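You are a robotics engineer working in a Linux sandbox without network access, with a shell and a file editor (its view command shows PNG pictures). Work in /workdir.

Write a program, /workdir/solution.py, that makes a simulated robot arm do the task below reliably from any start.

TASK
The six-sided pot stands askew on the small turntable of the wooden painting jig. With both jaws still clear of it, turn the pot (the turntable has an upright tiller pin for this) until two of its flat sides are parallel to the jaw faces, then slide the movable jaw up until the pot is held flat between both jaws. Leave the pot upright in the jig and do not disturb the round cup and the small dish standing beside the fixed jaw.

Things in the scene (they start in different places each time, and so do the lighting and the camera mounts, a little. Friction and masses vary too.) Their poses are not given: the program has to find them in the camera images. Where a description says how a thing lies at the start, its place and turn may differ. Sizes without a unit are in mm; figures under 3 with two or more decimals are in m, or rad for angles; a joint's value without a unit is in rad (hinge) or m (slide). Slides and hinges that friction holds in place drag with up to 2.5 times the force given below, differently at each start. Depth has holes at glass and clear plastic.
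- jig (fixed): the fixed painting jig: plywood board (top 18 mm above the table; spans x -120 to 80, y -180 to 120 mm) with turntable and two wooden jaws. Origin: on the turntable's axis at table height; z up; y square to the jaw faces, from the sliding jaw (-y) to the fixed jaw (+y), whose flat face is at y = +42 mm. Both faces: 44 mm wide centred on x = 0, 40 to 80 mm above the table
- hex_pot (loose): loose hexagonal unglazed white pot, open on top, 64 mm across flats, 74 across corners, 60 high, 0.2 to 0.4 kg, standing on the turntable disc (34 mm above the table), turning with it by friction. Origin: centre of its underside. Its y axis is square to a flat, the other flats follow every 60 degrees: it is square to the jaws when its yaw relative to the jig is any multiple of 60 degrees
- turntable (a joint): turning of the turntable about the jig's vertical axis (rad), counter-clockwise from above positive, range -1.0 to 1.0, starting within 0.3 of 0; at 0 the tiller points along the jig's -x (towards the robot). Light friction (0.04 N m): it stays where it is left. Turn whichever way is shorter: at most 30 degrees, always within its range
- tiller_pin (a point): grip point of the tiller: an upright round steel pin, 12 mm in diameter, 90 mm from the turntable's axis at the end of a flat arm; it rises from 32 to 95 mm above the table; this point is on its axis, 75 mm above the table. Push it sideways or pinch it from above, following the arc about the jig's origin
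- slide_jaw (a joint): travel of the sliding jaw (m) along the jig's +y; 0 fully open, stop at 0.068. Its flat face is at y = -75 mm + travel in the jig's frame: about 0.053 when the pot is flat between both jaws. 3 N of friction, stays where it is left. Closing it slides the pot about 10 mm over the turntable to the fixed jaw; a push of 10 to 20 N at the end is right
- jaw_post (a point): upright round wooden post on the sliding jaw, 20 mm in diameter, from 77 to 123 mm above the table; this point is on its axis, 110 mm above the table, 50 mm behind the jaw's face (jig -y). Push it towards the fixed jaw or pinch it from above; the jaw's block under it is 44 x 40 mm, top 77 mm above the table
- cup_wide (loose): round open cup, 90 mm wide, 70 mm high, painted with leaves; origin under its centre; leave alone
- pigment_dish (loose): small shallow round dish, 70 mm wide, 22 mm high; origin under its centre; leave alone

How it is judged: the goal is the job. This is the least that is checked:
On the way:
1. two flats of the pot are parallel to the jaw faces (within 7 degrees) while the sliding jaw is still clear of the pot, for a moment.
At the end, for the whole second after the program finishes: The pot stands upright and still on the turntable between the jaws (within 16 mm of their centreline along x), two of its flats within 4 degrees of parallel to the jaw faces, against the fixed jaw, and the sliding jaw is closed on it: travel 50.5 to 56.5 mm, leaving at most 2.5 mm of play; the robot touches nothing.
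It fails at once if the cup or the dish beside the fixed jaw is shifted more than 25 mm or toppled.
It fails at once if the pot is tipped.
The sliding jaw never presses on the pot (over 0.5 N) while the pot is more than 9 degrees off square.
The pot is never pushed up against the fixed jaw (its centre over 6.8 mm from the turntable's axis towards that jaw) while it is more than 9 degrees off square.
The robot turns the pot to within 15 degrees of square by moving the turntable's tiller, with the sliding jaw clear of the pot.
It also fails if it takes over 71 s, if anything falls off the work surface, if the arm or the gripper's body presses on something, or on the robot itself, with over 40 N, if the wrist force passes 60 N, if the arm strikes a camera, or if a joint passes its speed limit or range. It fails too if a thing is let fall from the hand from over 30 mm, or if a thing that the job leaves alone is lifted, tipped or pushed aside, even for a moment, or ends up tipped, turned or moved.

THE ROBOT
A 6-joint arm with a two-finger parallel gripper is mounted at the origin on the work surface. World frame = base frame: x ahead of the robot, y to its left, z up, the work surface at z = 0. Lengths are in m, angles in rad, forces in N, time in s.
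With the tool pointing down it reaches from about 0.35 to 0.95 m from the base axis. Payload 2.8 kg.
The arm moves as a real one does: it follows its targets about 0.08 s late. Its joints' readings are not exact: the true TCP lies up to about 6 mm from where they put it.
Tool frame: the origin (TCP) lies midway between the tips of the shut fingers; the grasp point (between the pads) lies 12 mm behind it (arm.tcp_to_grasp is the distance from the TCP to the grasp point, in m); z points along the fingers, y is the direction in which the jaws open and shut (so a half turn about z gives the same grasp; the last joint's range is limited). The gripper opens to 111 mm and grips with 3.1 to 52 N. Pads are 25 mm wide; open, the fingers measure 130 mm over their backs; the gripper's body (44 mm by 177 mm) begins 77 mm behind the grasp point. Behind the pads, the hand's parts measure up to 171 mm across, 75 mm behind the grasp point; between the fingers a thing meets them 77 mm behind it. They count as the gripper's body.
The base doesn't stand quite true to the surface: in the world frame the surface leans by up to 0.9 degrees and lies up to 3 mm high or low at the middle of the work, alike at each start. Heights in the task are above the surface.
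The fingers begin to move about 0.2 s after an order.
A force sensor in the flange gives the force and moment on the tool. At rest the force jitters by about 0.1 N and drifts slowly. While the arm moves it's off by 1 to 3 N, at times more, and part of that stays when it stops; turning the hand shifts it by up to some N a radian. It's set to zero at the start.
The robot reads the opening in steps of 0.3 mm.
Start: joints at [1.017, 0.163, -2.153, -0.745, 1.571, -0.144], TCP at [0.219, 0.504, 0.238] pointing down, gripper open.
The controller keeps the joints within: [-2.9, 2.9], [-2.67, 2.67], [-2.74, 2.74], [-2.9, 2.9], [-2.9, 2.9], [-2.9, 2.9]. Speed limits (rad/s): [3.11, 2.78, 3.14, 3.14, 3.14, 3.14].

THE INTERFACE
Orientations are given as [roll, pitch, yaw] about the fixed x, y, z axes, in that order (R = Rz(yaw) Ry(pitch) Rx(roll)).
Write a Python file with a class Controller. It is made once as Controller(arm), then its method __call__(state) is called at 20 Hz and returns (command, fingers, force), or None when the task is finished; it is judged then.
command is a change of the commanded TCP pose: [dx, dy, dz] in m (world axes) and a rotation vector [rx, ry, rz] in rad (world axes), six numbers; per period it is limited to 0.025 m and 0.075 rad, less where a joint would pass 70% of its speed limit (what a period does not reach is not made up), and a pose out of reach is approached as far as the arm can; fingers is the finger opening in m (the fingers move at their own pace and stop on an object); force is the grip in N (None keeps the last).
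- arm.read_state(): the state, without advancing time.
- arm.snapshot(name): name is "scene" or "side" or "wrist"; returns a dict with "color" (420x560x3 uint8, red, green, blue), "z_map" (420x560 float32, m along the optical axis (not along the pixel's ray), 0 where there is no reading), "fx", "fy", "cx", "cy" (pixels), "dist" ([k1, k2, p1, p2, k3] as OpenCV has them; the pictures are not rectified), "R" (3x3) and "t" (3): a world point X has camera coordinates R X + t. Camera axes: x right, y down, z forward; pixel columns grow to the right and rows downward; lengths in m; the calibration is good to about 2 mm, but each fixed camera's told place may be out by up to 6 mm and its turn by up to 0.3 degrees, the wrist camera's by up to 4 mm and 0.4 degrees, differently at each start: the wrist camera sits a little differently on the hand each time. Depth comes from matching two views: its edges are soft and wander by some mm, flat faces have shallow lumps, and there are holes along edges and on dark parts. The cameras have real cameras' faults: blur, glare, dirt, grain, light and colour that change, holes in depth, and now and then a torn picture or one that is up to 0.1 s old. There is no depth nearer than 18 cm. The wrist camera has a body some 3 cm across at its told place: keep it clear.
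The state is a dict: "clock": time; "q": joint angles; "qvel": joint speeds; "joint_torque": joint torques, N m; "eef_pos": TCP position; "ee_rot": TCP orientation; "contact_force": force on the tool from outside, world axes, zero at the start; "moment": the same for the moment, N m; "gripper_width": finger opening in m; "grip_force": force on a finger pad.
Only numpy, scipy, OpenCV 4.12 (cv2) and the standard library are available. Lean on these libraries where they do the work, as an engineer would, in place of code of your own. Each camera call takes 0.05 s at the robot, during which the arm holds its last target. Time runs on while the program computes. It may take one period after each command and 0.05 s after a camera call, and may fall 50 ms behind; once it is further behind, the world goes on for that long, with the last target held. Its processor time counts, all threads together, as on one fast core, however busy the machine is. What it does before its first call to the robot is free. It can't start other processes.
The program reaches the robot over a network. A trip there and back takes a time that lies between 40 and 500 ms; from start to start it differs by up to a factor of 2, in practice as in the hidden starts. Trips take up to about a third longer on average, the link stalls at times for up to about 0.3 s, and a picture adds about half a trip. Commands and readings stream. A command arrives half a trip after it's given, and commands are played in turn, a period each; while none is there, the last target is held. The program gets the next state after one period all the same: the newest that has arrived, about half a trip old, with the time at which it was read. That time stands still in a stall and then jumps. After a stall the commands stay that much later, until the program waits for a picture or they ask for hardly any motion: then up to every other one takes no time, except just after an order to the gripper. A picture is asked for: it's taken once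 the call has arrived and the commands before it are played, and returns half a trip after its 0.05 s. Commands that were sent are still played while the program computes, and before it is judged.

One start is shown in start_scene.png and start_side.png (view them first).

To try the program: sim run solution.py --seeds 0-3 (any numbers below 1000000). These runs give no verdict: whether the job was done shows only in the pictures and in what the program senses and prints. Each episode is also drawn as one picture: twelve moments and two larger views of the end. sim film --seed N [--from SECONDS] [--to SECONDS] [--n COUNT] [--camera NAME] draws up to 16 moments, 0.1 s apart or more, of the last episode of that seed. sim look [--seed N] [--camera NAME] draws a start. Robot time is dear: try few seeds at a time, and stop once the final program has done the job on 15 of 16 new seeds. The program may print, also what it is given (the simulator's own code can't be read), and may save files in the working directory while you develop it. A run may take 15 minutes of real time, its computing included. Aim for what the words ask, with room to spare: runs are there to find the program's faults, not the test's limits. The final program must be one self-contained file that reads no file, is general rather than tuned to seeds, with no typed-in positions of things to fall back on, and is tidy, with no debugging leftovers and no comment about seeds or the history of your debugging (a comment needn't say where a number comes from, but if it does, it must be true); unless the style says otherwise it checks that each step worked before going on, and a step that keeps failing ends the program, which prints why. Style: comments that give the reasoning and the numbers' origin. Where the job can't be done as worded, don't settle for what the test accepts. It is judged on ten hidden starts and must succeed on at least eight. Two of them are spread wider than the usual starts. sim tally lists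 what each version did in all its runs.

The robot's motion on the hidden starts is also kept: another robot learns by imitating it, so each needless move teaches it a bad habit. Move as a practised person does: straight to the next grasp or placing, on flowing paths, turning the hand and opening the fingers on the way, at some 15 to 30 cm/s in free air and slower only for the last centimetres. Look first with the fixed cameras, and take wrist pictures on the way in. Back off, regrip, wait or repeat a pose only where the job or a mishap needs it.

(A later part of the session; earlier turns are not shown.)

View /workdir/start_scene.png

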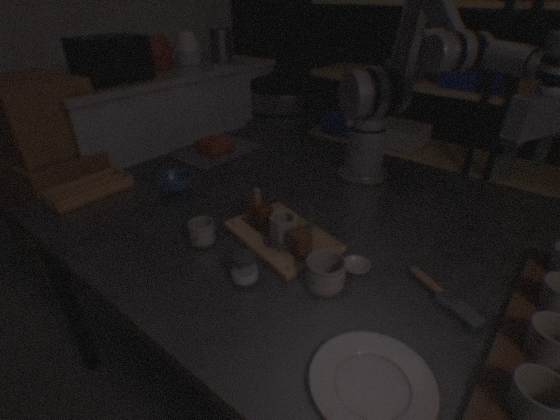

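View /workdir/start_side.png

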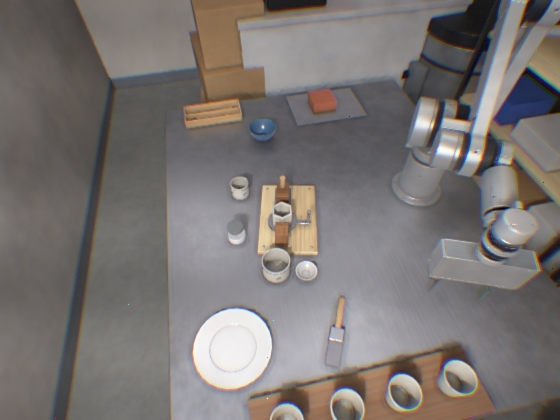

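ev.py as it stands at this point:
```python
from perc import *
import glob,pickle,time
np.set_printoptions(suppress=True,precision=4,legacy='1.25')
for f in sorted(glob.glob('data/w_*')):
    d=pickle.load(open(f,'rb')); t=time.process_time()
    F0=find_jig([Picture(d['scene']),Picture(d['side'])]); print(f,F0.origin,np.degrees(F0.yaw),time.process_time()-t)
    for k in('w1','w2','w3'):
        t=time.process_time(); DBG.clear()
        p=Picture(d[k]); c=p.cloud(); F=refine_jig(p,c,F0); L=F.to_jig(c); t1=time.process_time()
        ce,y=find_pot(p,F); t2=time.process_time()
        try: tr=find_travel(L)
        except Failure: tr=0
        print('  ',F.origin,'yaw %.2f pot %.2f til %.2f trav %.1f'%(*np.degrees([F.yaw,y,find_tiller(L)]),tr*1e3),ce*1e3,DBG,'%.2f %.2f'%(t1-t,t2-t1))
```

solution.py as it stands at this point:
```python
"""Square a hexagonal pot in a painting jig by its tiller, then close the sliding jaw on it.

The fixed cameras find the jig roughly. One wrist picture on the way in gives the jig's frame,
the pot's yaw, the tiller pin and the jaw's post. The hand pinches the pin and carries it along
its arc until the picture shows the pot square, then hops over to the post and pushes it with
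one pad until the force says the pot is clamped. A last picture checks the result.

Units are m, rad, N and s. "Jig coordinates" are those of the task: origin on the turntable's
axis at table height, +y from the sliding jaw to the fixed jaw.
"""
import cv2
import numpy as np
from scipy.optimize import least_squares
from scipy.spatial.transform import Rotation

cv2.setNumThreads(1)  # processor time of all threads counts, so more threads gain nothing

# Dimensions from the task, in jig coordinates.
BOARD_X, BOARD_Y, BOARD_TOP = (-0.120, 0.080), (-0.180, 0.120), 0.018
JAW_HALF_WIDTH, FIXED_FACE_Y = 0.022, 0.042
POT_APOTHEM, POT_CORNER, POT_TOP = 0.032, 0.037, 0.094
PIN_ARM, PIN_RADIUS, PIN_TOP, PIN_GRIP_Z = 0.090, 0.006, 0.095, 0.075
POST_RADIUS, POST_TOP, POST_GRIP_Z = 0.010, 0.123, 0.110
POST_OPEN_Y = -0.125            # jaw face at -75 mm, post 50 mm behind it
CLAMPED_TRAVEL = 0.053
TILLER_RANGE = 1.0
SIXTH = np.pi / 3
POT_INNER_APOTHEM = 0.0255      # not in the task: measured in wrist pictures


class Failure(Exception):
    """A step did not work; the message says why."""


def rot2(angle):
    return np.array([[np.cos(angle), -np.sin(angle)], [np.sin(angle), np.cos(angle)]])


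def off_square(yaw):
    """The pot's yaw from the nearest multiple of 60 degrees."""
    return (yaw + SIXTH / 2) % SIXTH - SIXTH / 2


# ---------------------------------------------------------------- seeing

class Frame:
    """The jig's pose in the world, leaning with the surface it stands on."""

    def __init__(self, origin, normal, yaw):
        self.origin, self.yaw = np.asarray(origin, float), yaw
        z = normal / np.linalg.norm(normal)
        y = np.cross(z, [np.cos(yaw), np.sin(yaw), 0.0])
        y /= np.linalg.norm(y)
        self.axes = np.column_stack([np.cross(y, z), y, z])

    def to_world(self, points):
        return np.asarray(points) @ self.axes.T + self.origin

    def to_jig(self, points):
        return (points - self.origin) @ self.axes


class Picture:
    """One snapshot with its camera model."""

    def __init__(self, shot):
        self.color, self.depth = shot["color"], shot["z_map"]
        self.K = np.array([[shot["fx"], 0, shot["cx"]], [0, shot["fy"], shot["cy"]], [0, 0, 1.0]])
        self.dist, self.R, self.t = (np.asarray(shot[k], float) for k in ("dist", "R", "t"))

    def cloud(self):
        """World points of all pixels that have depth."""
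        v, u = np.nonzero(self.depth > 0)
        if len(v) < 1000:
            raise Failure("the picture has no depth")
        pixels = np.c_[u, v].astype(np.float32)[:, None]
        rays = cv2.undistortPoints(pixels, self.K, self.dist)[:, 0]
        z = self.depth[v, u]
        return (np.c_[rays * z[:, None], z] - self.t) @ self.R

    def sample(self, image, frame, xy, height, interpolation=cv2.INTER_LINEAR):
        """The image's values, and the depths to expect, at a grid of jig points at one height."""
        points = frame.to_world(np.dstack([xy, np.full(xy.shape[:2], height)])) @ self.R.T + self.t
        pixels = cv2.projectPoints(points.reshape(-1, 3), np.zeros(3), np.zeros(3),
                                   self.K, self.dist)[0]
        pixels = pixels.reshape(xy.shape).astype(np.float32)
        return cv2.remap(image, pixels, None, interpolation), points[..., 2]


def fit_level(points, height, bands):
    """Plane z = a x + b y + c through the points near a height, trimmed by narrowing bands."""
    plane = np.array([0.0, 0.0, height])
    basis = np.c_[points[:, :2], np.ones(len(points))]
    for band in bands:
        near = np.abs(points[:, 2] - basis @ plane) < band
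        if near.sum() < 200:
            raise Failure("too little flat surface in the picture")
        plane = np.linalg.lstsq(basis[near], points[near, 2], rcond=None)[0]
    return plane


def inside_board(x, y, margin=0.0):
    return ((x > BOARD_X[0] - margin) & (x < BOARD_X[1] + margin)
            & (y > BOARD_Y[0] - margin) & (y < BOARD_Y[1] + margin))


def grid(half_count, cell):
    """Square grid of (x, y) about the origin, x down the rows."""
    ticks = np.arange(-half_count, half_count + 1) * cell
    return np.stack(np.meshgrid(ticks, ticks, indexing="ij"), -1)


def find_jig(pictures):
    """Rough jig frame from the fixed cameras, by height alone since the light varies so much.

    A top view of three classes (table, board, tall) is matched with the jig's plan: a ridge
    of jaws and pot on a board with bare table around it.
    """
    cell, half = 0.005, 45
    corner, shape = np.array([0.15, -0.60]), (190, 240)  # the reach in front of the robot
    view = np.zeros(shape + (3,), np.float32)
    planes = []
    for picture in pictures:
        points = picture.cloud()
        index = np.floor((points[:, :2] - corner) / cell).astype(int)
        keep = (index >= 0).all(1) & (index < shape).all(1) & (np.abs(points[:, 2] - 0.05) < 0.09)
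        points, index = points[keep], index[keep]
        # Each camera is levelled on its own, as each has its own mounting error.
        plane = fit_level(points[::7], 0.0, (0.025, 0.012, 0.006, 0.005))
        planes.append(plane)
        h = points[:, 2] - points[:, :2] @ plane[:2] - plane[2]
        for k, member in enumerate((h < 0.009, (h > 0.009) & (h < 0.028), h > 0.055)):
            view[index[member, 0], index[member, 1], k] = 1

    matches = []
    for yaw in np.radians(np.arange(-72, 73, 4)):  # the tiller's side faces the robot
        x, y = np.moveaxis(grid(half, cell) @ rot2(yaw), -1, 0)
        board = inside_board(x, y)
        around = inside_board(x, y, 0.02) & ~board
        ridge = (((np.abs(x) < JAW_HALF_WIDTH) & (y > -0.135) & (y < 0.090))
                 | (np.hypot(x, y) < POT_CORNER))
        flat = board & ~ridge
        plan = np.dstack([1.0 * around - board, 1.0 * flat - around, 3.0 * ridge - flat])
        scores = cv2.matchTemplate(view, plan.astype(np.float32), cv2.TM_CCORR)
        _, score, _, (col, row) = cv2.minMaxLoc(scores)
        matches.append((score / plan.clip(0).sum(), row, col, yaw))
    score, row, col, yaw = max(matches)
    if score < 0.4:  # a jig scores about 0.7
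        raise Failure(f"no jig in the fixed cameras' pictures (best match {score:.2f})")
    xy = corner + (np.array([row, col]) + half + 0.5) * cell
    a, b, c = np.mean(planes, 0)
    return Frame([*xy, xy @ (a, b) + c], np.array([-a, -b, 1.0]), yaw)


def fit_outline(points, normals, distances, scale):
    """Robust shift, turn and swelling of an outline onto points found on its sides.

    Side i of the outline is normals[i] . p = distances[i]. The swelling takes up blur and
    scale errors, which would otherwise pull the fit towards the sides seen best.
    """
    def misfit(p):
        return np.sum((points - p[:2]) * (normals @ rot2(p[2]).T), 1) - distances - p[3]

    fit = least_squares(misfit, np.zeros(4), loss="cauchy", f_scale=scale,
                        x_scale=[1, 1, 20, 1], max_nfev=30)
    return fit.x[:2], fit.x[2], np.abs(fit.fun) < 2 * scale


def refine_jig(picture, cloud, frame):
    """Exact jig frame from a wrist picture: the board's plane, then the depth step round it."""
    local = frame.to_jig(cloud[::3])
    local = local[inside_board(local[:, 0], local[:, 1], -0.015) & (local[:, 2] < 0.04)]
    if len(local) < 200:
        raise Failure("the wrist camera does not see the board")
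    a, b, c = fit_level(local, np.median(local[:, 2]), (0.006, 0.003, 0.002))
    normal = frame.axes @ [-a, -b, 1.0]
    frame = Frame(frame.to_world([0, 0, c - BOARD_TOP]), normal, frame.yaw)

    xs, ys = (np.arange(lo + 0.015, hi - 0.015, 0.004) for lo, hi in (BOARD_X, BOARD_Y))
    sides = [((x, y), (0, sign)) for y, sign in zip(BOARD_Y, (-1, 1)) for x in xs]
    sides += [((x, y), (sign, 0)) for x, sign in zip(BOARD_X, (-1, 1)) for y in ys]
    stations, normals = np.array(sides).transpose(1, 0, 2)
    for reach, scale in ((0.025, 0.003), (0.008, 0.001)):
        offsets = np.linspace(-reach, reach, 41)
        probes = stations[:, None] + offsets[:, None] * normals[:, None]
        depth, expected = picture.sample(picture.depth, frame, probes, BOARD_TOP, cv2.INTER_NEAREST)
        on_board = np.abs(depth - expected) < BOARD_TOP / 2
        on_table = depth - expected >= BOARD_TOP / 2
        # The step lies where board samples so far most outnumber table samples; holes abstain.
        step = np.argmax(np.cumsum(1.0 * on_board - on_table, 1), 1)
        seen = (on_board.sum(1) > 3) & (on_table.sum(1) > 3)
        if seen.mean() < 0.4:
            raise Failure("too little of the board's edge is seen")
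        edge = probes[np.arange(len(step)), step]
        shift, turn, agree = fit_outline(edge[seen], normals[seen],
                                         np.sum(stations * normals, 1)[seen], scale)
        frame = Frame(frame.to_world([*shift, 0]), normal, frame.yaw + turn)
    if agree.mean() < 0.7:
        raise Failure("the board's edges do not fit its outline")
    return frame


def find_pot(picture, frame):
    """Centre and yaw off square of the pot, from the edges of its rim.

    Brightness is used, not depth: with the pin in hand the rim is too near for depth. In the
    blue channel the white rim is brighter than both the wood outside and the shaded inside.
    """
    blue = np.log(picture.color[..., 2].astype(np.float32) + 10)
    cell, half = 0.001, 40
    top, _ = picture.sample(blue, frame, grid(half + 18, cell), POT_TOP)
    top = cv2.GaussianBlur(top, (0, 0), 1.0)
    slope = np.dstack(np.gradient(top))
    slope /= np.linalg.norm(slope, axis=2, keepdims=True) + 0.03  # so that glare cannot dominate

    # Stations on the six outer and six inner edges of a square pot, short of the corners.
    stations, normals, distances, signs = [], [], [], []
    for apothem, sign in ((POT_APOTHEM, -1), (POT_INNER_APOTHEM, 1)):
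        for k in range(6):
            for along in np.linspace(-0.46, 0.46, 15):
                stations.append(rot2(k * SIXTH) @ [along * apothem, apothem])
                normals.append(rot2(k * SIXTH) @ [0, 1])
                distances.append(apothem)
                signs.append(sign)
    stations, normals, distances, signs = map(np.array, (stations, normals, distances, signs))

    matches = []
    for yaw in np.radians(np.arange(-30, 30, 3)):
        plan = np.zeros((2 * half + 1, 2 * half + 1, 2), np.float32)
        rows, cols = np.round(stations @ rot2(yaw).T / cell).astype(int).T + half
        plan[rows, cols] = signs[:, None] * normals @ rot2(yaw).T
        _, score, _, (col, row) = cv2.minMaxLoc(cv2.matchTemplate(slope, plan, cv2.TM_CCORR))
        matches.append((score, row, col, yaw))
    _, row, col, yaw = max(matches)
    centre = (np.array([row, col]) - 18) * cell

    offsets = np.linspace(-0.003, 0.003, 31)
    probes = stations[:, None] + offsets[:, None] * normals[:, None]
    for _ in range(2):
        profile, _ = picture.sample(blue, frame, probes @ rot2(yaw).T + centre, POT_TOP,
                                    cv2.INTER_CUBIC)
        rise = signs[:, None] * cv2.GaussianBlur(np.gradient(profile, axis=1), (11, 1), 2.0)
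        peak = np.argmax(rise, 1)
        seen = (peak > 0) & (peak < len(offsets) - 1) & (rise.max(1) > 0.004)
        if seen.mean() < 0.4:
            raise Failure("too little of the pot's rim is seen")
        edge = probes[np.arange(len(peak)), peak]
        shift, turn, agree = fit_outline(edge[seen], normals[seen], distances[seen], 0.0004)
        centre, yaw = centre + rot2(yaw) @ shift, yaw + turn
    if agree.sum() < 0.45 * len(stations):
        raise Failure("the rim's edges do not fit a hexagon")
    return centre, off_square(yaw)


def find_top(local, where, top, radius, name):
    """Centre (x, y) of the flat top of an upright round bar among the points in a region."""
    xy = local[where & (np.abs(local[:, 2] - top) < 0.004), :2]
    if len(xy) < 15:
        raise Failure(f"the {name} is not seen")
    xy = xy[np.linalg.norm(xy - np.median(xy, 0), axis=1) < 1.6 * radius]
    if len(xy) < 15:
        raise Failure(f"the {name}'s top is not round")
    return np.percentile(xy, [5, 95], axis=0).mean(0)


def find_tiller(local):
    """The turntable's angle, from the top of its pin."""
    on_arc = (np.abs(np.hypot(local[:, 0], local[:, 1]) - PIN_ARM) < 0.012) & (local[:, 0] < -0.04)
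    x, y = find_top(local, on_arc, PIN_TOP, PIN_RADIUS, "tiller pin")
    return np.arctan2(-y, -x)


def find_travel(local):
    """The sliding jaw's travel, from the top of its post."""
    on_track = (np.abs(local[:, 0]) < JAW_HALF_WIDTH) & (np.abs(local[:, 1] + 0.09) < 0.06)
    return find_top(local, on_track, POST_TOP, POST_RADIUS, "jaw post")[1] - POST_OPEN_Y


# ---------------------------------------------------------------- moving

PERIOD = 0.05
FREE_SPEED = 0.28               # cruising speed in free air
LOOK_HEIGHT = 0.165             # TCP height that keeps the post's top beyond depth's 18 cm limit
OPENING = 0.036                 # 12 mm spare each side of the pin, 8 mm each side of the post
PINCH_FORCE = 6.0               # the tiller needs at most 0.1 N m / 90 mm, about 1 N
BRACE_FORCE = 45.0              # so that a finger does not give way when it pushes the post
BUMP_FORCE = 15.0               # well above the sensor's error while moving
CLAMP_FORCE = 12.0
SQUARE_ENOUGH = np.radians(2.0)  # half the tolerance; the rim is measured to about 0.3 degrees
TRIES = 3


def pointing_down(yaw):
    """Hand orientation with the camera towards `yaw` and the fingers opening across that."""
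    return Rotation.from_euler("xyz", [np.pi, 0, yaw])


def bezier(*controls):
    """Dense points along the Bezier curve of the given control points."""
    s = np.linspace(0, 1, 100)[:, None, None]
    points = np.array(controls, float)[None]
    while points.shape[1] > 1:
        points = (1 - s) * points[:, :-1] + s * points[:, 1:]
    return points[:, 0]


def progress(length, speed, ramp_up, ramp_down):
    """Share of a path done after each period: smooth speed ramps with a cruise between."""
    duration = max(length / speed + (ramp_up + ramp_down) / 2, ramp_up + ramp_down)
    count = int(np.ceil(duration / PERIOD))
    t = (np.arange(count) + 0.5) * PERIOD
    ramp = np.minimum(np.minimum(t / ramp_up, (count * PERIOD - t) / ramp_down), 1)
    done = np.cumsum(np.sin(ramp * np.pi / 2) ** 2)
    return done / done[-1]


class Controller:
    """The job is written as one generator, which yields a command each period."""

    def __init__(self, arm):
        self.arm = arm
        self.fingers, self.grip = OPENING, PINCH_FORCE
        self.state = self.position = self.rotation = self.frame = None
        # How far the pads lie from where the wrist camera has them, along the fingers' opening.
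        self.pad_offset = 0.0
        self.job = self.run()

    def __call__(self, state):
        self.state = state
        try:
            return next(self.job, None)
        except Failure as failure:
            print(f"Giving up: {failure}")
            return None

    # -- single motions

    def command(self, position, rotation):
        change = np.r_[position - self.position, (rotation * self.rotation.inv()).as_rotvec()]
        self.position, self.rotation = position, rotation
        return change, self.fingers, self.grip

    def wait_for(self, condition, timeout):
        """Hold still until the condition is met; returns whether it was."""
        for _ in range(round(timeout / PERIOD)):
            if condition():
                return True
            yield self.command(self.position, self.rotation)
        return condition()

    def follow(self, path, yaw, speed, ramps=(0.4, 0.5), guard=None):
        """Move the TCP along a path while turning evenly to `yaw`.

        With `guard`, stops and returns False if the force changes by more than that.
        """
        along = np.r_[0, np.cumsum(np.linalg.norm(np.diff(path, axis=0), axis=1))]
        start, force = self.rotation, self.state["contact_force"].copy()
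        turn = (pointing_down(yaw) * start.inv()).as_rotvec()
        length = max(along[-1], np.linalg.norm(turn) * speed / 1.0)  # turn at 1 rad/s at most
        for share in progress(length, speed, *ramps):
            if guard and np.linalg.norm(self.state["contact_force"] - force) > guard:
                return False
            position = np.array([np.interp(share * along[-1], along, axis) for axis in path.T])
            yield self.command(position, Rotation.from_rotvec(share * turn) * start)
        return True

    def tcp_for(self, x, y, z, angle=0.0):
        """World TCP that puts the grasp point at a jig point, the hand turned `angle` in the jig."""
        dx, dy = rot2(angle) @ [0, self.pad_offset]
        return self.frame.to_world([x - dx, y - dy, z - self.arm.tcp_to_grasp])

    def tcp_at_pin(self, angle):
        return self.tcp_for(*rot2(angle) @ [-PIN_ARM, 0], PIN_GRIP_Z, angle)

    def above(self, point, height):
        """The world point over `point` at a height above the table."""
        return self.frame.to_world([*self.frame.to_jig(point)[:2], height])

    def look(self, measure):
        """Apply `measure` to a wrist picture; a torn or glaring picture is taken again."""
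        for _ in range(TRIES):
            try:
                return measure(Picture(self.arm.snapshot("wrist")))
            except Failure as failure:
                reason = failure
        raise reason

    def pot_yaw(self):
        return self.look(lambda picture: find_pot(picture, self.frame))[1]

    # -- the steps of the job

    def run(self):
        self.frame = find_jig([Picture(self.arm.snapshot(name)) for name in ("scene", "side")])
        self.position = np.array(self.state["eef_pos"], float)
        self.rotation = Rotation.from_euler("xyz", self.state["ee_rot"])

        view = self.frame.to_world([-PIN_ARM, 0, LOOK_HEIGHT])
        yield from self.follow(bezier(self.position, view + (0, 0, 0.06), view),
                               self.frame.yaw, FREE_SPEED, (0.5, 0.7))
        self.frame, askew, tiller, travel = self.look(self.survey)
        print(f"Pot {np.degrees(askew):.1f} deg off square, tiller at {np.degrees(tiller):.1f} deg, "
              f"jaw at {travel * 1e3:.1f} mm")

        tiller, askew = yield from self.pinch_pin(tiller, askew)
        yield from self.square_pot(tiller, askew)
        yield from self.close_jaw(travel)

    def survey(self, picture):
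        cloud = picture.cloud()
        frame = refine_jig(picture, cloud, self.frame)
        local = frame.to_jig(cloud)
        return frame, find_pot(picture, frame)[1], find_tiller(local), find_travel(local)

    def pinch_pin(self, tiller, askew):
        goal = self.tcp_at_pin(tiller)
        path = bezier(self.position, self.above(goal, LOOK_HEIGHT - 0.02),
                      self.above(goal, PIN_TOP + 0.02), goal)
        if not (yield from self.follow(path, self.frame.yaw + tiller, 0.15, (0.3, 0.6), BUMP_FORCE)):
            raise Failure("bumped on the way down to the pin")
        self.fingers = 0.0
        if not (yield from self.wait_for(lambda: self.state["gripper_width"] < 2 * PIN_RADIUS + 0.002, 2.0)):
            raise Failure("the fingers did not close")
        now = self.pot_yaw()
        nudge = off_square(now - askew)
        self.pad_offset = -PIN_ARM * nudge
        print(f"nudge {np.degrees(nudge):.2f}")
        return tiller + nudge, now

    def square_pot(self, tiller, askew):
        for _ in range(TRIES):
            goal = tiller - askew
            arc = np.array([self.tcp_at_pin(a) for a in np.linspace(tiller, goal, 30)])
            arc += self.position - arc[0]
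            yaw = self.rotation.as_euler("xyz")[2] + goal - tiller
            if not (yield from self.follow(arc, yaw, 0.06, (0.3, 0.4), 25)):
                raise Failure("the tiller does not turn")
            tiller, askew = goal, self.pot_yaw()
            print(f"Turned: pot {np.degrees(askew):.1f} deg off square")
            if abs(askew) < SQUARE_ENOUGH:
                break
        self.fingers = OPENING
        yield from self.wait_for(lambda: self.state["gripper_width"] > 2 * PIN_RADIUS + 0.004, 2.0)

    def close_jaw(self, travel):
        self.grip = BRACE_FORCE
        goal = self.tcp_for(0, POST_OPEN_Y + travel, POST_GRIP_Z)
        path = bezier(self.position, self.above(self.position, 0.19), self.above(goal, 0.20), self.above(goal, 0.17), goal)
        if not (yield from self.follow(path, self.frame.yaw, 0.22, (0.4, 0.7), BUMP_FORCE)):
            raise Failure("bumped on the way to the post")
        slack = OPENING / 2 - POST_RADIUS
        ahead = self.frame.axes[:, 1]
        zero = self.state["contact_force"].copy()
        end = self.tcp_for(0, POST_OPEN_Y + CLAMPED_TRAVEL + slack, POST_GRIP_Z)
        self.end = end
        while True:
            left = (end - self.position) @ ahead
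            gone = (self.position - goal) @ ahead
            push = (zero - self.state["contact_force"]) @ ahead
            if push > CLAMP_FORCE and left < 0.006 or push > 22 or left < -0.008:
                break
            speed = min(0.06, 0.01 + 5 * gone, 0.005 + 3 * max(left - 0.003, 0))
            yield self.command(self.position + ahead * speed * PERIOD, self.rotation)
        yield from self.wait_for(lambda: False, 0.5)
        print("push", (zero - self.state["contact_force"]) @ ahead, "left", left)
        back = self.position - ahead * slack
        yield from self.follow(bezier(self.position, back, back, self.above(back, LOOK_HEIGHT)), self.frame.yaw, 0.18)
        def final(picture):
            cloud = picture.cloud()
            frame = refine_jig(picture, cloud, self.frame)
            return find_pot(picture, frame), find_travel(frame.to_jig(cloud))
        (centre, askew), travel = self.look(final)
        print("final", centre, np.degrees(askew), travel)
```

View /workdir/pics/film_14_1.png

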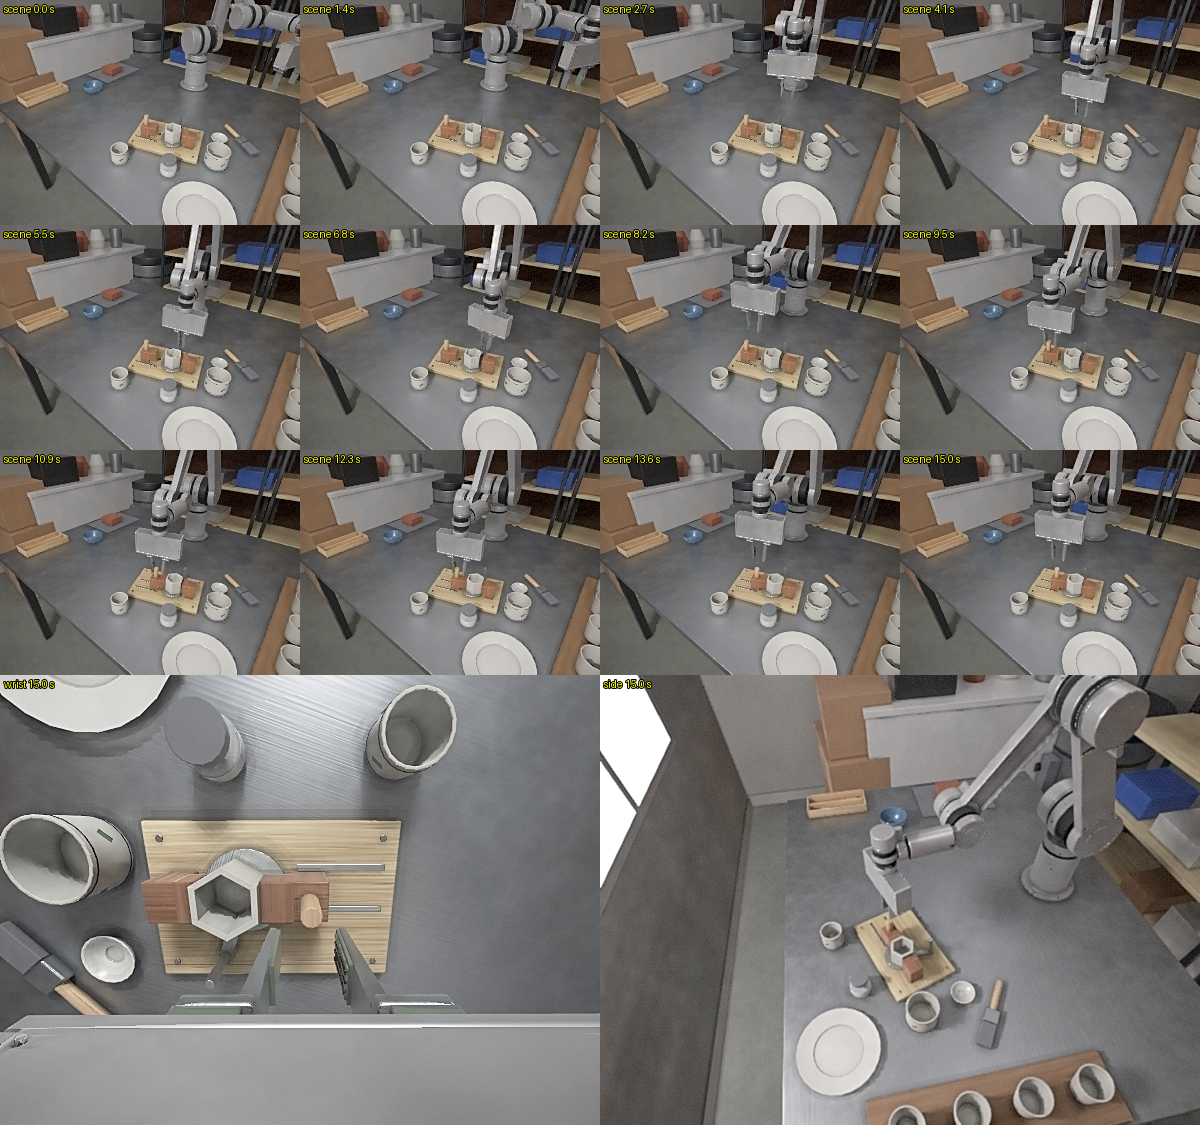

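```bash
cd /workdir; python - <<'E'
s=open('solution.py').read()
s=s[:s.index('# ---------------------------------------------------------------- moving')]
def rep(a,b):
    global s
    assert s.count(a)==1,a
    s=s.replace(a,b)
rep('''its arc until the picture shows the pot square, then hops over to the post and pushes it with
one pad until the force says the pot is clamped. A last picture checks the result.''','''its arc, checks in a picture that the pot is square, then hops over to the post, pinches it and
slides the jaw until the force says that the pot is clamped. A last picture checks the result.''')
rep("TILLER_RANGE = 1.0\n","")
rep("CLAMPED_TRAVEL = 0.053\n","CLAMPED_TRAVEL, CLAMPED_RANGE = 0.053, (0.0505, 0.0565)\nMAX_ASKEW, MAX_OFF_CENTRE = np.radians(4), 0.016\n")
rep("JAW_HALF_WIDTH, FIXED_FACE_Y = 0.022, 0.042","JAW_HALF_WIDTH = 0.022")
a=s.index('def fit_outline'); b=s.index('def refine_jig')
s=s[:a]+'''def fit_outline(points, normals, distances, loops, scale):
    """Robust shift and turn of an outline onto points found on its sides, and who agrees.

    Point i belongs on the line normals[i] . p = distances[i], part of closed loop loops[i].
    Each loop is free to swell: that takes up blur and scale errors, which would otherwise pull
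    the fit towards the sides seen best.
    """
    def misfit(p):
        return np.sum((points - p[:2]) * (normals @ rot2(p[2]).T), 1) - distances - p[3 + loops]

    swellings = loops.max() + 1
    fit = least_squares(misfit, np.zeros(3 + swellings), loss="cauchy", f_scale=scale,
                        x_scale=[1, 1, 20] + [1] * swellings, max_nfev=30)
    return fit.x[:2], fit.x[2], np.abs(fit.fun) < 2 * scale


'''+s[b:]
rep('''        shift, turn, agree = fit_outline(edge[seen], normals[seen],
                                         np.sum(stations * normals, 1)[seen], scale)''','''        shift, turn, agree = fit_outline(edge[seen], normals[seen], distances[seen],
                                         np.zeros(seen.sum(), int), scale)''')
rep("    for reach, scale in ((0.025","    distances = np.sum(stations * normals, 1)\n    for reach, scale in ((0.025")
rep("fit_outline(edge[seen], normals[seen], distances[seen], 0.0004)","fit_outline(edge[seen], normals[seen], distances[seen],\n                                         (signs[seen] > 0).astype(int), 0.0004)")
rep("if agree.sum() < 0.45 * len(stations):","if agree.sum() < 0.35 * len(stations):  # the inner edge alone, half the stations, will do")
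rep("cell, half = 0.001, 40\n","cell, half, search = 0.001, 40, 18  # the pot ends 10 mm off the axis\n")
rep("half + 18","half + search"); rep("col]) - 18)","col]) - search)")
rep("    matches = []\n    for yaw in np.radians(np.arange(-30","    # Coarse: the yaw and place at which the brightness slopes best match those edges.\n    matches = []\n    for yaw in np.radians(np.arange(-30")
rep("    offsets = np.linspace(-0.003, 0.003, 31)\n","    # Fine: the steepest slope across the edge at each station, then a fit through them all.\n    offsets = np.linspace(-0.003, 0.003, 31)\n")
s=s[:s.index('def find_top')]+'''def middle(values):
    """Middle of the extent of some values, which uneven density and strays do not shift."""
    return np.percentile(values, [5, 95]).mean()


def find_tiller(local):
    """The turntable's angle, from all that stands on the board in the tiller's sector.

    Arm and pin are taken together, as glare on the steel may leave either without depth.
    """
    x, y, z = local.T
    radius = np.hypot(x, y)
    tiller = ((radius > 0.060) & (radius < PIN_ARM + 0.010) & (x < -0.040)
              & (z > BOARD_TOP + 0.009) & (z < PIN_TOP + 0.005))
    if tiller.sum() < 40:
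        raise Failure("the tiller is not seen")
    angle = np.median(np.arctan2(-y[tiller], -x[tiller]))
    along, across = (-local[tiller, :2] @ rot2(angle)).T
    near = np.abs(across) < 0.015
    return angle + middle(across[near]) / np.median(along[near])


def find_travel(local):
    """The sliding jaw's travel, from the flat top of its post."""
    x, y, z = local.T
    top = ((np.abs(x) < JAW_HALF_WIDTH) & (np.abs(z - POST_TOP) < 0.004)
           & (y > POST_OPEN_Y - 0.020) & (y < -POT_CORNER))
    if top.sum() < 50:  # the whole top gives some 300 points
        raise Failure("the jaw's post is not seen")
    return middle(y[top]) - POST_OPEN_Y


'''
s+='''# ---------------------------------------------------------------- moving

PERIOD = 0.05
TRIES = 3
FREE_SPEED = 0.28
TURN_SPEED = 1.0                # rad/s, well inside the 1.5 rad/s that a command may ask for
# TCP height for the first wrist picture. It puts the post's top 21 cm from the camera, beyond
# the 18 cm where depth begins even if the fixed cameras misjudge the table by 15 mm.
VIEW_HEIGHT = 0.185
CLEAR_HEIGHT = POST_TOP + 0.032  # TCP height that clears everything on the jig
# 12 mm spare each side of the post: the arm strays up to 5 mm on the way down, and the wrist
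# camera may be out by as much again.
OPENING = 0.044
PIN_RELEASE = 0.030             # narrower, as the turn can leave the fingers beside a jaw
PIN_GRIP = 4.0                  # the tiller needs about 1 N; a light pinch lets the pads slip radially
POST_GRIP = 25.0                # more than the push, so that the fingers do not give way
BUMP_FORCE = 18.0               # well above the force sensor's error while the hand moves and turns
JAM_FORCE = 25.0
# The arm gives about 4 N per mm and answers about 0.25 s late, so creeping on at 5 mm/s adds
# some 5 N after the threshold is felt: the push ends within the task's 10 to 20 N.
CREEP_SPEED, CLAMP_FORCE = 0.005, 11.5
SQUARE_ENOUGH = np.radians(2.5)  # the rim is measured to about 0.3 degrees; clamping does the rest


def pointing_down(yaw):
    """Hand orientation with the camera towards `yaw` and the fingers opening across that."""
    return Rotation.from_euler("xyz", [np.pi, 0, yaw])


def bezier(*controls):
    """Dense points along the Bezier curve of the given control points."""
    s = np.linspace(0, 1, 100)[:, None, None]
    points = np.array(controls, float)[None]
    while points.shape[1] > 1:
        points = (1 - s) * points[:, :-1] + s * points[:, 1:]
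    return points[:, 0]


def progress(cruise_time, ramp_up, ramp_down):
    """Share of a path done after each period: smooth speed ramps with a cruise between.

    `cruise_time` is what the path would take at full speed throughout.
    """
    duration = max(cruise_time + (ramp_up + ramp_down) / 2, ramp_up + ramp_down)
    count = int(np.ceil(duration / PERIOD))
    t = (np.arange(count) + 0.5) * PERIOD
    ramp = np.minimum(np.minimum(t / ramp_up, (count * PERIOD - t) / ramp_down), 1)
    done = np.cumsum(np.sin(ramp * np.pi / 2) ** 2)
    return done / done[-1]


class Controller:
    """The job is written as one generator, which yields a command each period."""

    def __init__(self, arm):
        self.arm = arm
        self.state = None
        self.frame = None                       # the jig
        self.position = self.rotation = None    # the commanded TCP pose
        self.fingers, self.grip = OPENING, PIN_GRIP
        # How far the pads lie from where the wrist camera has them, along the fingers' opening.
        self.pad_offset = 0.0
        self.job = self.run()

    def __call__(self, state):
        self.state = state
        try:
            return next(self.job, None)
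        except Failure as failure:
            print(f"Giving up: {failure}")
            return None

    # -- the job

    def run(self):
        self.position = np.array(self.state["eef_pos"], float)
        self.rotation = Rotation.from_euler("xyz", self.state["ee_rot"])
        self.frame = self.look(lambda *pictures: find_jig(pictures), ("scene", "side"))
        travel = yield from self.square_pot()
        yield from self.clamp_pot(travel)

    def square_pot(self):
        """Turn the pot square to the jaws; returns the sliding jaw's travel as seen on the way."""
        for _ in range(TRIES):
            # Over the tiller's middle position the camera looks straight down on the pot. The
            # path ends downwards, so that a late picture is out in height rather than sideways.
            view = self.frame.to_world([-PIN_ARM, 0, VIEW_HEIGHT])
            path = bezier(self.position, self.above(view, VIEW_HEIGHT + 0.05), view)
            yield from self.follow(path, self.frame.yaw, FREE_SPEED, (0.5, 0.7))
            self.frame, (_, askew), tiller, travel = self.look(self.survey_all)
            print(f"Pot {np.degrees(askew):.1f} deg off square, tiller at "
                  f"{np.degrees(tiller):.1f} deg, jaw at {travel * 1e3:.1f} mm")
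            if abs(askew) < SQUARE_ENOUGH:
                return travel
            try:
                tiller, askew = yield from self.pinch_pin(tiller, askew)
                yield from self.turn_tiller(tiller, askew)
                yield from self.release(PIN_RELEASE, PIN_RADIUS)
                return travel
            except Failure as failure:
                print(f"Mishap at the tiller: {failure}")
                yield from self.release(PIN_RELEASE, PIN_RADIUS)
                yield from self.rise()
                self.fingers = OPENING
        raise Failure("the pot could not be turned square")

    def pinch_pin(self, tiller, askew):
        """Come down on the pin and pinch it; returns the tiller's and the pot's angles after."""
        goal = self.tcp_at_pin(tiller)
        path = bezier(self.position, self.above(goal, CLEAR_HEIGHT), self.above(goal, POST_TOP), goal)
        # The fingers start 0.2 s late, so they are ordered shut in the last millimetres.
        yield from self.follow(path, self.frame.yaw + tiller, 0.17, (0.3, 0.6),
                               guard=BUMP_FORCE, fingers=(0.97, 0.0))
        yield from self.await_grip(PIN_RADIUS, "pin")
        # The pinch draws the pin to the middle between the pads. The small turn that this gives
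        # the pot measures the camera's mounting error, which all later moves allow for.
        _, now = self.look(self.survey_pot)
        nudge = off_square(now - askew)
        self.pad_offset -= PIN_ARM * nudge
        return tiller + nudge, now

    def turn_tiller(self, tiller, askew):
        """Carry the pin along its arc the shorter way, which always stays within its range.

        The hand turns with the tiller: the pin does not skid between the pads, and the camera
        stays over the pot.
        """
        for _ in range(TRIES):
            arc = np.array([self.tcp_at_pin(a) for a in np.linspace(tiller, tiller - askew, 30)])
            yaw = self.rotation.as_euler("xyz")[2] - askew
            yield from self.follow(arc - arc[0] + self.position, yaw, 0.06, (0.3, 0.5),
                                   guard=JAM_FORCE)
            tiller -= askew
            _, askew = self.look(self.survey_pot)
            print(f"Turned: pot {np.degrees(askew):.1f} deg off square")
            if abs(askew) < SQUARE_ENOUGH:
                return
        raise Failure("the pot does not follow the tiller")

    def clamp_pot(self, travel):
        """Close the sliding jaw on the pot, lift clear and check the result."""
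        for _ in range(TRIES):
            try:
                yield from self.pinch_post(travel)
                yield from self.slide_jaw()
            except Failure as failure:
                print(f"Mishap at the jaw: {failure}")
            # Opening, not backing off, takes the load off the post: nothing drags the jaw back.
            yield from self.release(OPENING, POST_RADIUS)
            yield from self.rise()
            (centre, askew), travel = self.look(self.survey_clamp)
            print(f"Jaw at {travel * 1e3:.1f} mm, pot {np.degrees(askew):.1f} deg off square, "
                  f"{centre[0] * 1e3:.1f} mm off the centreline")
            if abs(askew) > MAX_ASKEW or abs(centre[0]) > MAX_OFF_CENTRE or travel > CLAMPED_RANGE[1]:
                raise Failure("the pot does not sit right between the jaws")
            if travel > CLAMPED_RANGE[0] + 0.001:  # the picture is good to about 1 mm
                print("Done: the pot is held flat between the jaws")
                return
        raise Failure("the jaw could not be closed")

    def pinch_post(self, travel):
        """One arch from where the hand is to the post, upright at both ends, then the pinch."""
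        goal = self.tcp_at_post(travel)
        path = bezier(self.position, self.above(self.position, CLEAR_HEIGHT - 0.02),
                      self.above(self.position, CLEAR_HEIGHT + 0.02),
                      self.above(goal, CLEAR_HEIGHT + 0.03), self.above(goal, CLEAR_HEIGHT), goal)
        yield from self.follow(path, self.frame.yaw, 0.20, (0.4, 0.8),
                               guard=BUMP_FORCE, fingers=(0.1, OPENING))
        self.fingers, self.grip = 0.0, POST_GRIP
        yield from self.await_grip(POST_RADIUS, "post")

    def slide_jaw(self):
        """Slide briskly to where the pot should be clamped, then creep on until it is felt."""
        ahead = self.frame.axes[:, 1]
        start, end = self.position, self.tcp_at_post(CLAMPED_TRAVEL)
        while True:
            left = (end - self.position) @ ahead
            push = (self.free_force - self.state["contact_force"]) @ ahead
            # Friction of jaw and pot can come near the threshold, so it counts only at the end.
            arrived = (end - self.state["eef_pos"]) @ ahead < 0.002
            if arrived and push > CLAMP_FORCE:
                return
            if push > JAM_FORCE:
                raise Failure("the jaw stopped short")
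            if left < -0.012:
                raise Failure("the jaw met no resistance")
            gone = (self.position - start) @ ahead
            speed = min(0.06, 0.015 + 6 * gone, CREEP_SPEED + 4 * max(left, 0))
            yield self.command(self.position + ahead * speed * PERIOD, self.rotation)

    # -- measurements

    def look(self, measure, cameras=("wrist",)):
        """Apply `measure` to fresh pictures; torn or glaring ones are taken again."""
        for _ in range(TRIES):
            try:
                return measure(*[Picture(self.arm.snapshot(name)) for name in cameras])
            except Failure as failure:
                reason = failure
                print(f"Looking again: {failure}")
            finally:
                self.state = self.arm.read_state()
        raise reason

    def survey_all(self, picture):
        cloud = picture.cloud()
        frame = refine_jig(picture, cloud, self.frame)
        local = frame.to_jig(cloud)
        return frame, find_pot(picture, frame), find_tiller(local), find_travel(local)

    def survey_pot(self, picture):
        return find_pot(picture, self.frame)

    def survey_clamp(self, picture):
        cloud = picture.cloud()
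        frame = refine_jig(picture, cloud, self.frame)
        return find_pot(picture, frame), find_travel(frame.to_jig(cloud))

    # -- places

    def tcp_for(self, xy, height, angle):
        """World TCP that puts the pads at a jig point, with the hand turned `angle` in the jig."""
        x, y = xy - rot2(angle) @ [0, self.pad_offset]
        return self.frame.to_world([x, y, height - self.arm.tcp_to_grasp])

    def tcp_at_pin(self, angle):
        return self.tcp_for(rot2(angle) @ [-PIN_ARM, 0], PIN_GRIP_Z, angle)

    def tcp_at_post(self, travel):
        return self.tcp_for(np.array([0, POST_OPEN_Y + travel]), POST_GRIP_Z, 0.0)

    def above(self, point, height):
        """The world point over `point` at a height above the table."""
        return self.frame.to_world([*self.frame.to_jig(point)[:2], height])

    # -- single motions

    def command(self, position, rotation):
        change = np.r_[position - self.position, (rotation * self.rotation.inv()).as_rotvec()]
        self.position, self.rotation = position, rotation
        return change, self.fingers, self.grip

    def follow(self, path, yaw, speed, ramps, guard=None, fingers=None):
        """Move the TCP along a path while turning the hand evenly to `yaw`.

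        `ramps` are the times to speed up and to slow down, `guard` is the change of force that
        stops the move, and `fingers` is (share of the path, opening to order from there on).
        """
        along = np.r_[0, np.cumsum(np.linalg.norm(np.diff(path, axis=0), axis=1))]
        start, force = self.rotation, np.array(self.state["contact_force"])
        turn = (pointing_down(yaw) * start.inv()).as_rotvec()
        for share in progress(max(along[-1] / speed, np.linalg.norm(turn) / TURN_SPEED), *ramps):
            if guard and np.linalg.norm(self.state["contact_force"] - force) > guard:
                raise Failure("the hand met something on its way")
            if fingers and share >= fingers[0]:
                self.fingers = fingers[1]
            position = np.array([np.interp(share * along[-1], along, axis) for axis in path.T])
            yield self.command(position, Rotation.from_rotvec(share * turn) * start)

    def rise(self):
        path = bezier(self.position, self.above(self.position, CLEAR_HEIGHT))
        yield from self.follow(path, self.rotation.as_euler("xyz")[2], 0.17, (0.3, 0.4))

    def await_grip(self, radius, name):
        """Hold still until the closing fingers grip a bar of this radius.

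        Meanwhile the force sensor's reading with the hand still free is noted as its zero.
        """
        free = [self.state["contact_force"]]
        for _ in range(round(2.5 / PERIOD)):
            spare = self.state["gripper_width"] - 2 * radius
            if spare > 0.015:
                free.append(self.state["contact_force"])
            elif spare < -0.004:
                break
            elif spare < 0.002 and self.state["grip_force"] > self.grip / 2:
                self.free_force = np.median(free[-5:], 0)
                return
            yield self.command(self.position, self.rotation)
        raise Failure(f"the fingers missed the {name}")

    def release(self, opening, radius):
        """Open the fingers and hold still until they are off a bar of this radius."""
        self.fingers = opening
        for _ in range(round(2.5 / PERIOD)):
            yield self.command(self.position, self.rotation)
            if self.state["gripper_width"] > 2 * radius + 0.003:
                return
        raise Failure("the fingers do not open")
'''
rep("        self.job = self.run()","        self.free_force = None                  # the force sensor's zero, renewed at each pinch\n        self.job = self.run()")
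open('solution.py','w').write(s)
E
cat > ev.py <<'E'
import solution as S
from solution import *
import glob,pickle,sys
np.set_printoptions(suppress=True,precision=1,legacy='1.25')
_f=S.fit_outline; last={}
def fo(*a):
    r=_f(*a); last['n']=(len(a[0]),int(r[2].sum())); return r
S.fit_outline=fo
for f in sorted(glob.glob('data/w_*')):
    d=pickle.load(open(f,'rb'))
    F0=find_jig([Picture(d['scene']),Picture(d['side'])])
    p=Picture(d['w1']); c=p.cloud(); F=refine_jig(p,c,F0); L=F.to_jig(c)
    ce,y=find_pot(p,F)
    print('pot %.2f til %.2f trav %.1f'%(*np.degrees([y,find_tiller(L)]),find_travel(L)*1e3),last,((abs(L[:,2]-POST_TOP)<.004)&(abs(L[:,0])<.022)).sum())
E
OMP_NUM_THREADS=1 python ev.py
cat > summ.py <<'E'
import pickle,sys,glob,numpy as np, solution as S
np.set_printoptions(suppress=True,precision=1,linewidth=200,floatmode='fixed')
_f=S.fit_outline; last={}
def fo(*a):
    r=_f(*a); last['n']=int(r[2].sum()); return r
S.fit_outline=fo
for f in sys.argv[1:]:
    d=pickle.load(open(f,'rb')); o,A,yaw=d['frame']; F=S.Frame(o,A[:,2],yaw)
    ag=[]
    for n,i,p in d['pics']:
        if n=='wrist':
            try: S.find_pot(S.Picture(p),F); ag.append(last['n'])
            except S.Failure: ag.append(-1)
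    st=d['st']; Fo=np.array([s['contact_force']@A for s,_,_ in st]); w=np.array([s['gripper_width'] for s,_,_ in st]); g=np.array([s['grip_force'] for s,_,_ in st])
    post=np.nonzero((g>5)&(abs(w-.02)<.002))[0]; z=np.median(Fo[post[0]-8:post[0]-3],0)
    stray=g[(w>.024)].max()
    print(f,'yaw %.0f'%np.degrees(yaw),'rim agree',ag,'push %.1f slide %.1f'%((z-Fo[post])[:,1].max(),np.median((z-Fo[post])[:,1])),'open-finger touch %.1f'%stray,'T %.1f'%st[-1][0]['clock'])
E
rm data/r_*; cat solution.py tail.py > dev.py; sim run dev.py --seeds 2-5; python summ.py data/r_*
```

```text
pot -16.41 til 10.98 trav 12.2 {'n': (152, 128)} 452
pot -25.12 til 3.43 trav 10.4 {'n': (171, 164)} 391
pot 17.57 til -13.50 trav 6.2 {'n': (155, 145)} 442
pot 14.87 til -6.24 trav 6.7 {'n': (157, 129)} 428
seed 2: ran (14.97 s, 0.21 s of it while the program computed)
  peaks (forces smoothed over 0.04 s; joint_speed as a share of its limit): {'wrist_N': 22.68, 'joint_speed': 0.26}
  printed:
    Pot -25.2 deg off square, tiller at 3.6 deg, jaw at 10.6 mm
    Turned: pot -1.5 deg off square
    Jaw at 53.7 mm, pot -0.2 deg off square, -2.9 mm off the centreline
    Done: the pot is held flat between the jaws
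    data/r_0.579_-0.037.pkl
seed 3: ran (16.15 s, 0.23 s of it while the program computed)
  peaks (forces smoothed over 0.04 s; joint_speed as a share of its limit): {'wrist_N': 46.88, 'joint_speed': 0.24}
  printed:
    Pot 17.5 deg off square, tiller at -13.8 deg, jaw at 6.7 mm
    Turned: pot 0.2 deg off square
    Jaw at 53.3 mm, pot -0.1 deg off square, -2.4 mm off the centreline
    Done: the pot is held flat between the jaws
    data/r_0.591_0.029.pkl
seed 4: ran (14.6 s, 0.2 s of it while the program computed)
  peaks (forces smoothed over 0.04 s; joint_speed as a share of its limit): {'wrist_N': 21.46, 'joint_speed': 0.29}
  printed:
    Pot -28.7 deg off square, tiller at 4.0 deg, jaw at 6.1 mm
    Turned: pot -1.1 deg off square
    Jaw at 53.3 mm, pot -0.1 deg off square, 0.1 mm off the centreline
    Done: the pot is held flat between the jaws
    data/r_0.546_0.132.pkl
seed 5: ran (14.98 s, 0.19 s of it while the program computed)
  peaks (forces smoothed over 0.04 s; joint_speed as a share of its limit): {'wrist_N': 26.32, 'joint_speed': 0.34}
  printed:
    Pot -14.1 deg off square, tiller at -15.2 deg, jaw at 5.6 mm
    Turned: pot -1.6 deg off square
    Jaw at 53.0 mm, pot 0.1 deg off square, -1.5 mm off the centreline
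    Done: the pot is held flat between the jaws
    data/r_0.522_0.040.pkl
seed 2 drawn, picture: /workdir/pics/film_18_2.png
seed 3 drawn, picture: /workdir/pics/film_18_3.png
seed 4 drawn, picture: /workdir/pics/film_18_4.png
seed 5 drawn, picture: /workdir/pics/film_18_5.png
4 run
data/r_0.522_0.040.pkl yaw -9 rim agree [140, 160, 167, 162] push 16.4 slide 7.9 open-finger touch 0.0 T 13.3
data/r_0.546_0.132.pkl yaw -17 rim agree [140, 154, 156, 171] push 18.1 slide 7.1 open-finger touch 0.0 T 13.0
data/r_0.579_-0.037.pkl yaw -17 rim agree [152, 168, 154, 180] push 16.1 slide 7.4 open-finger touch 0.0 T 13.3
data/r_0.591_0.029.pkl yaw 3 rim agree [135, 172, 160, 176] push 16.7 slide 4.7 open-finger touch 0.4 T 14.5
```

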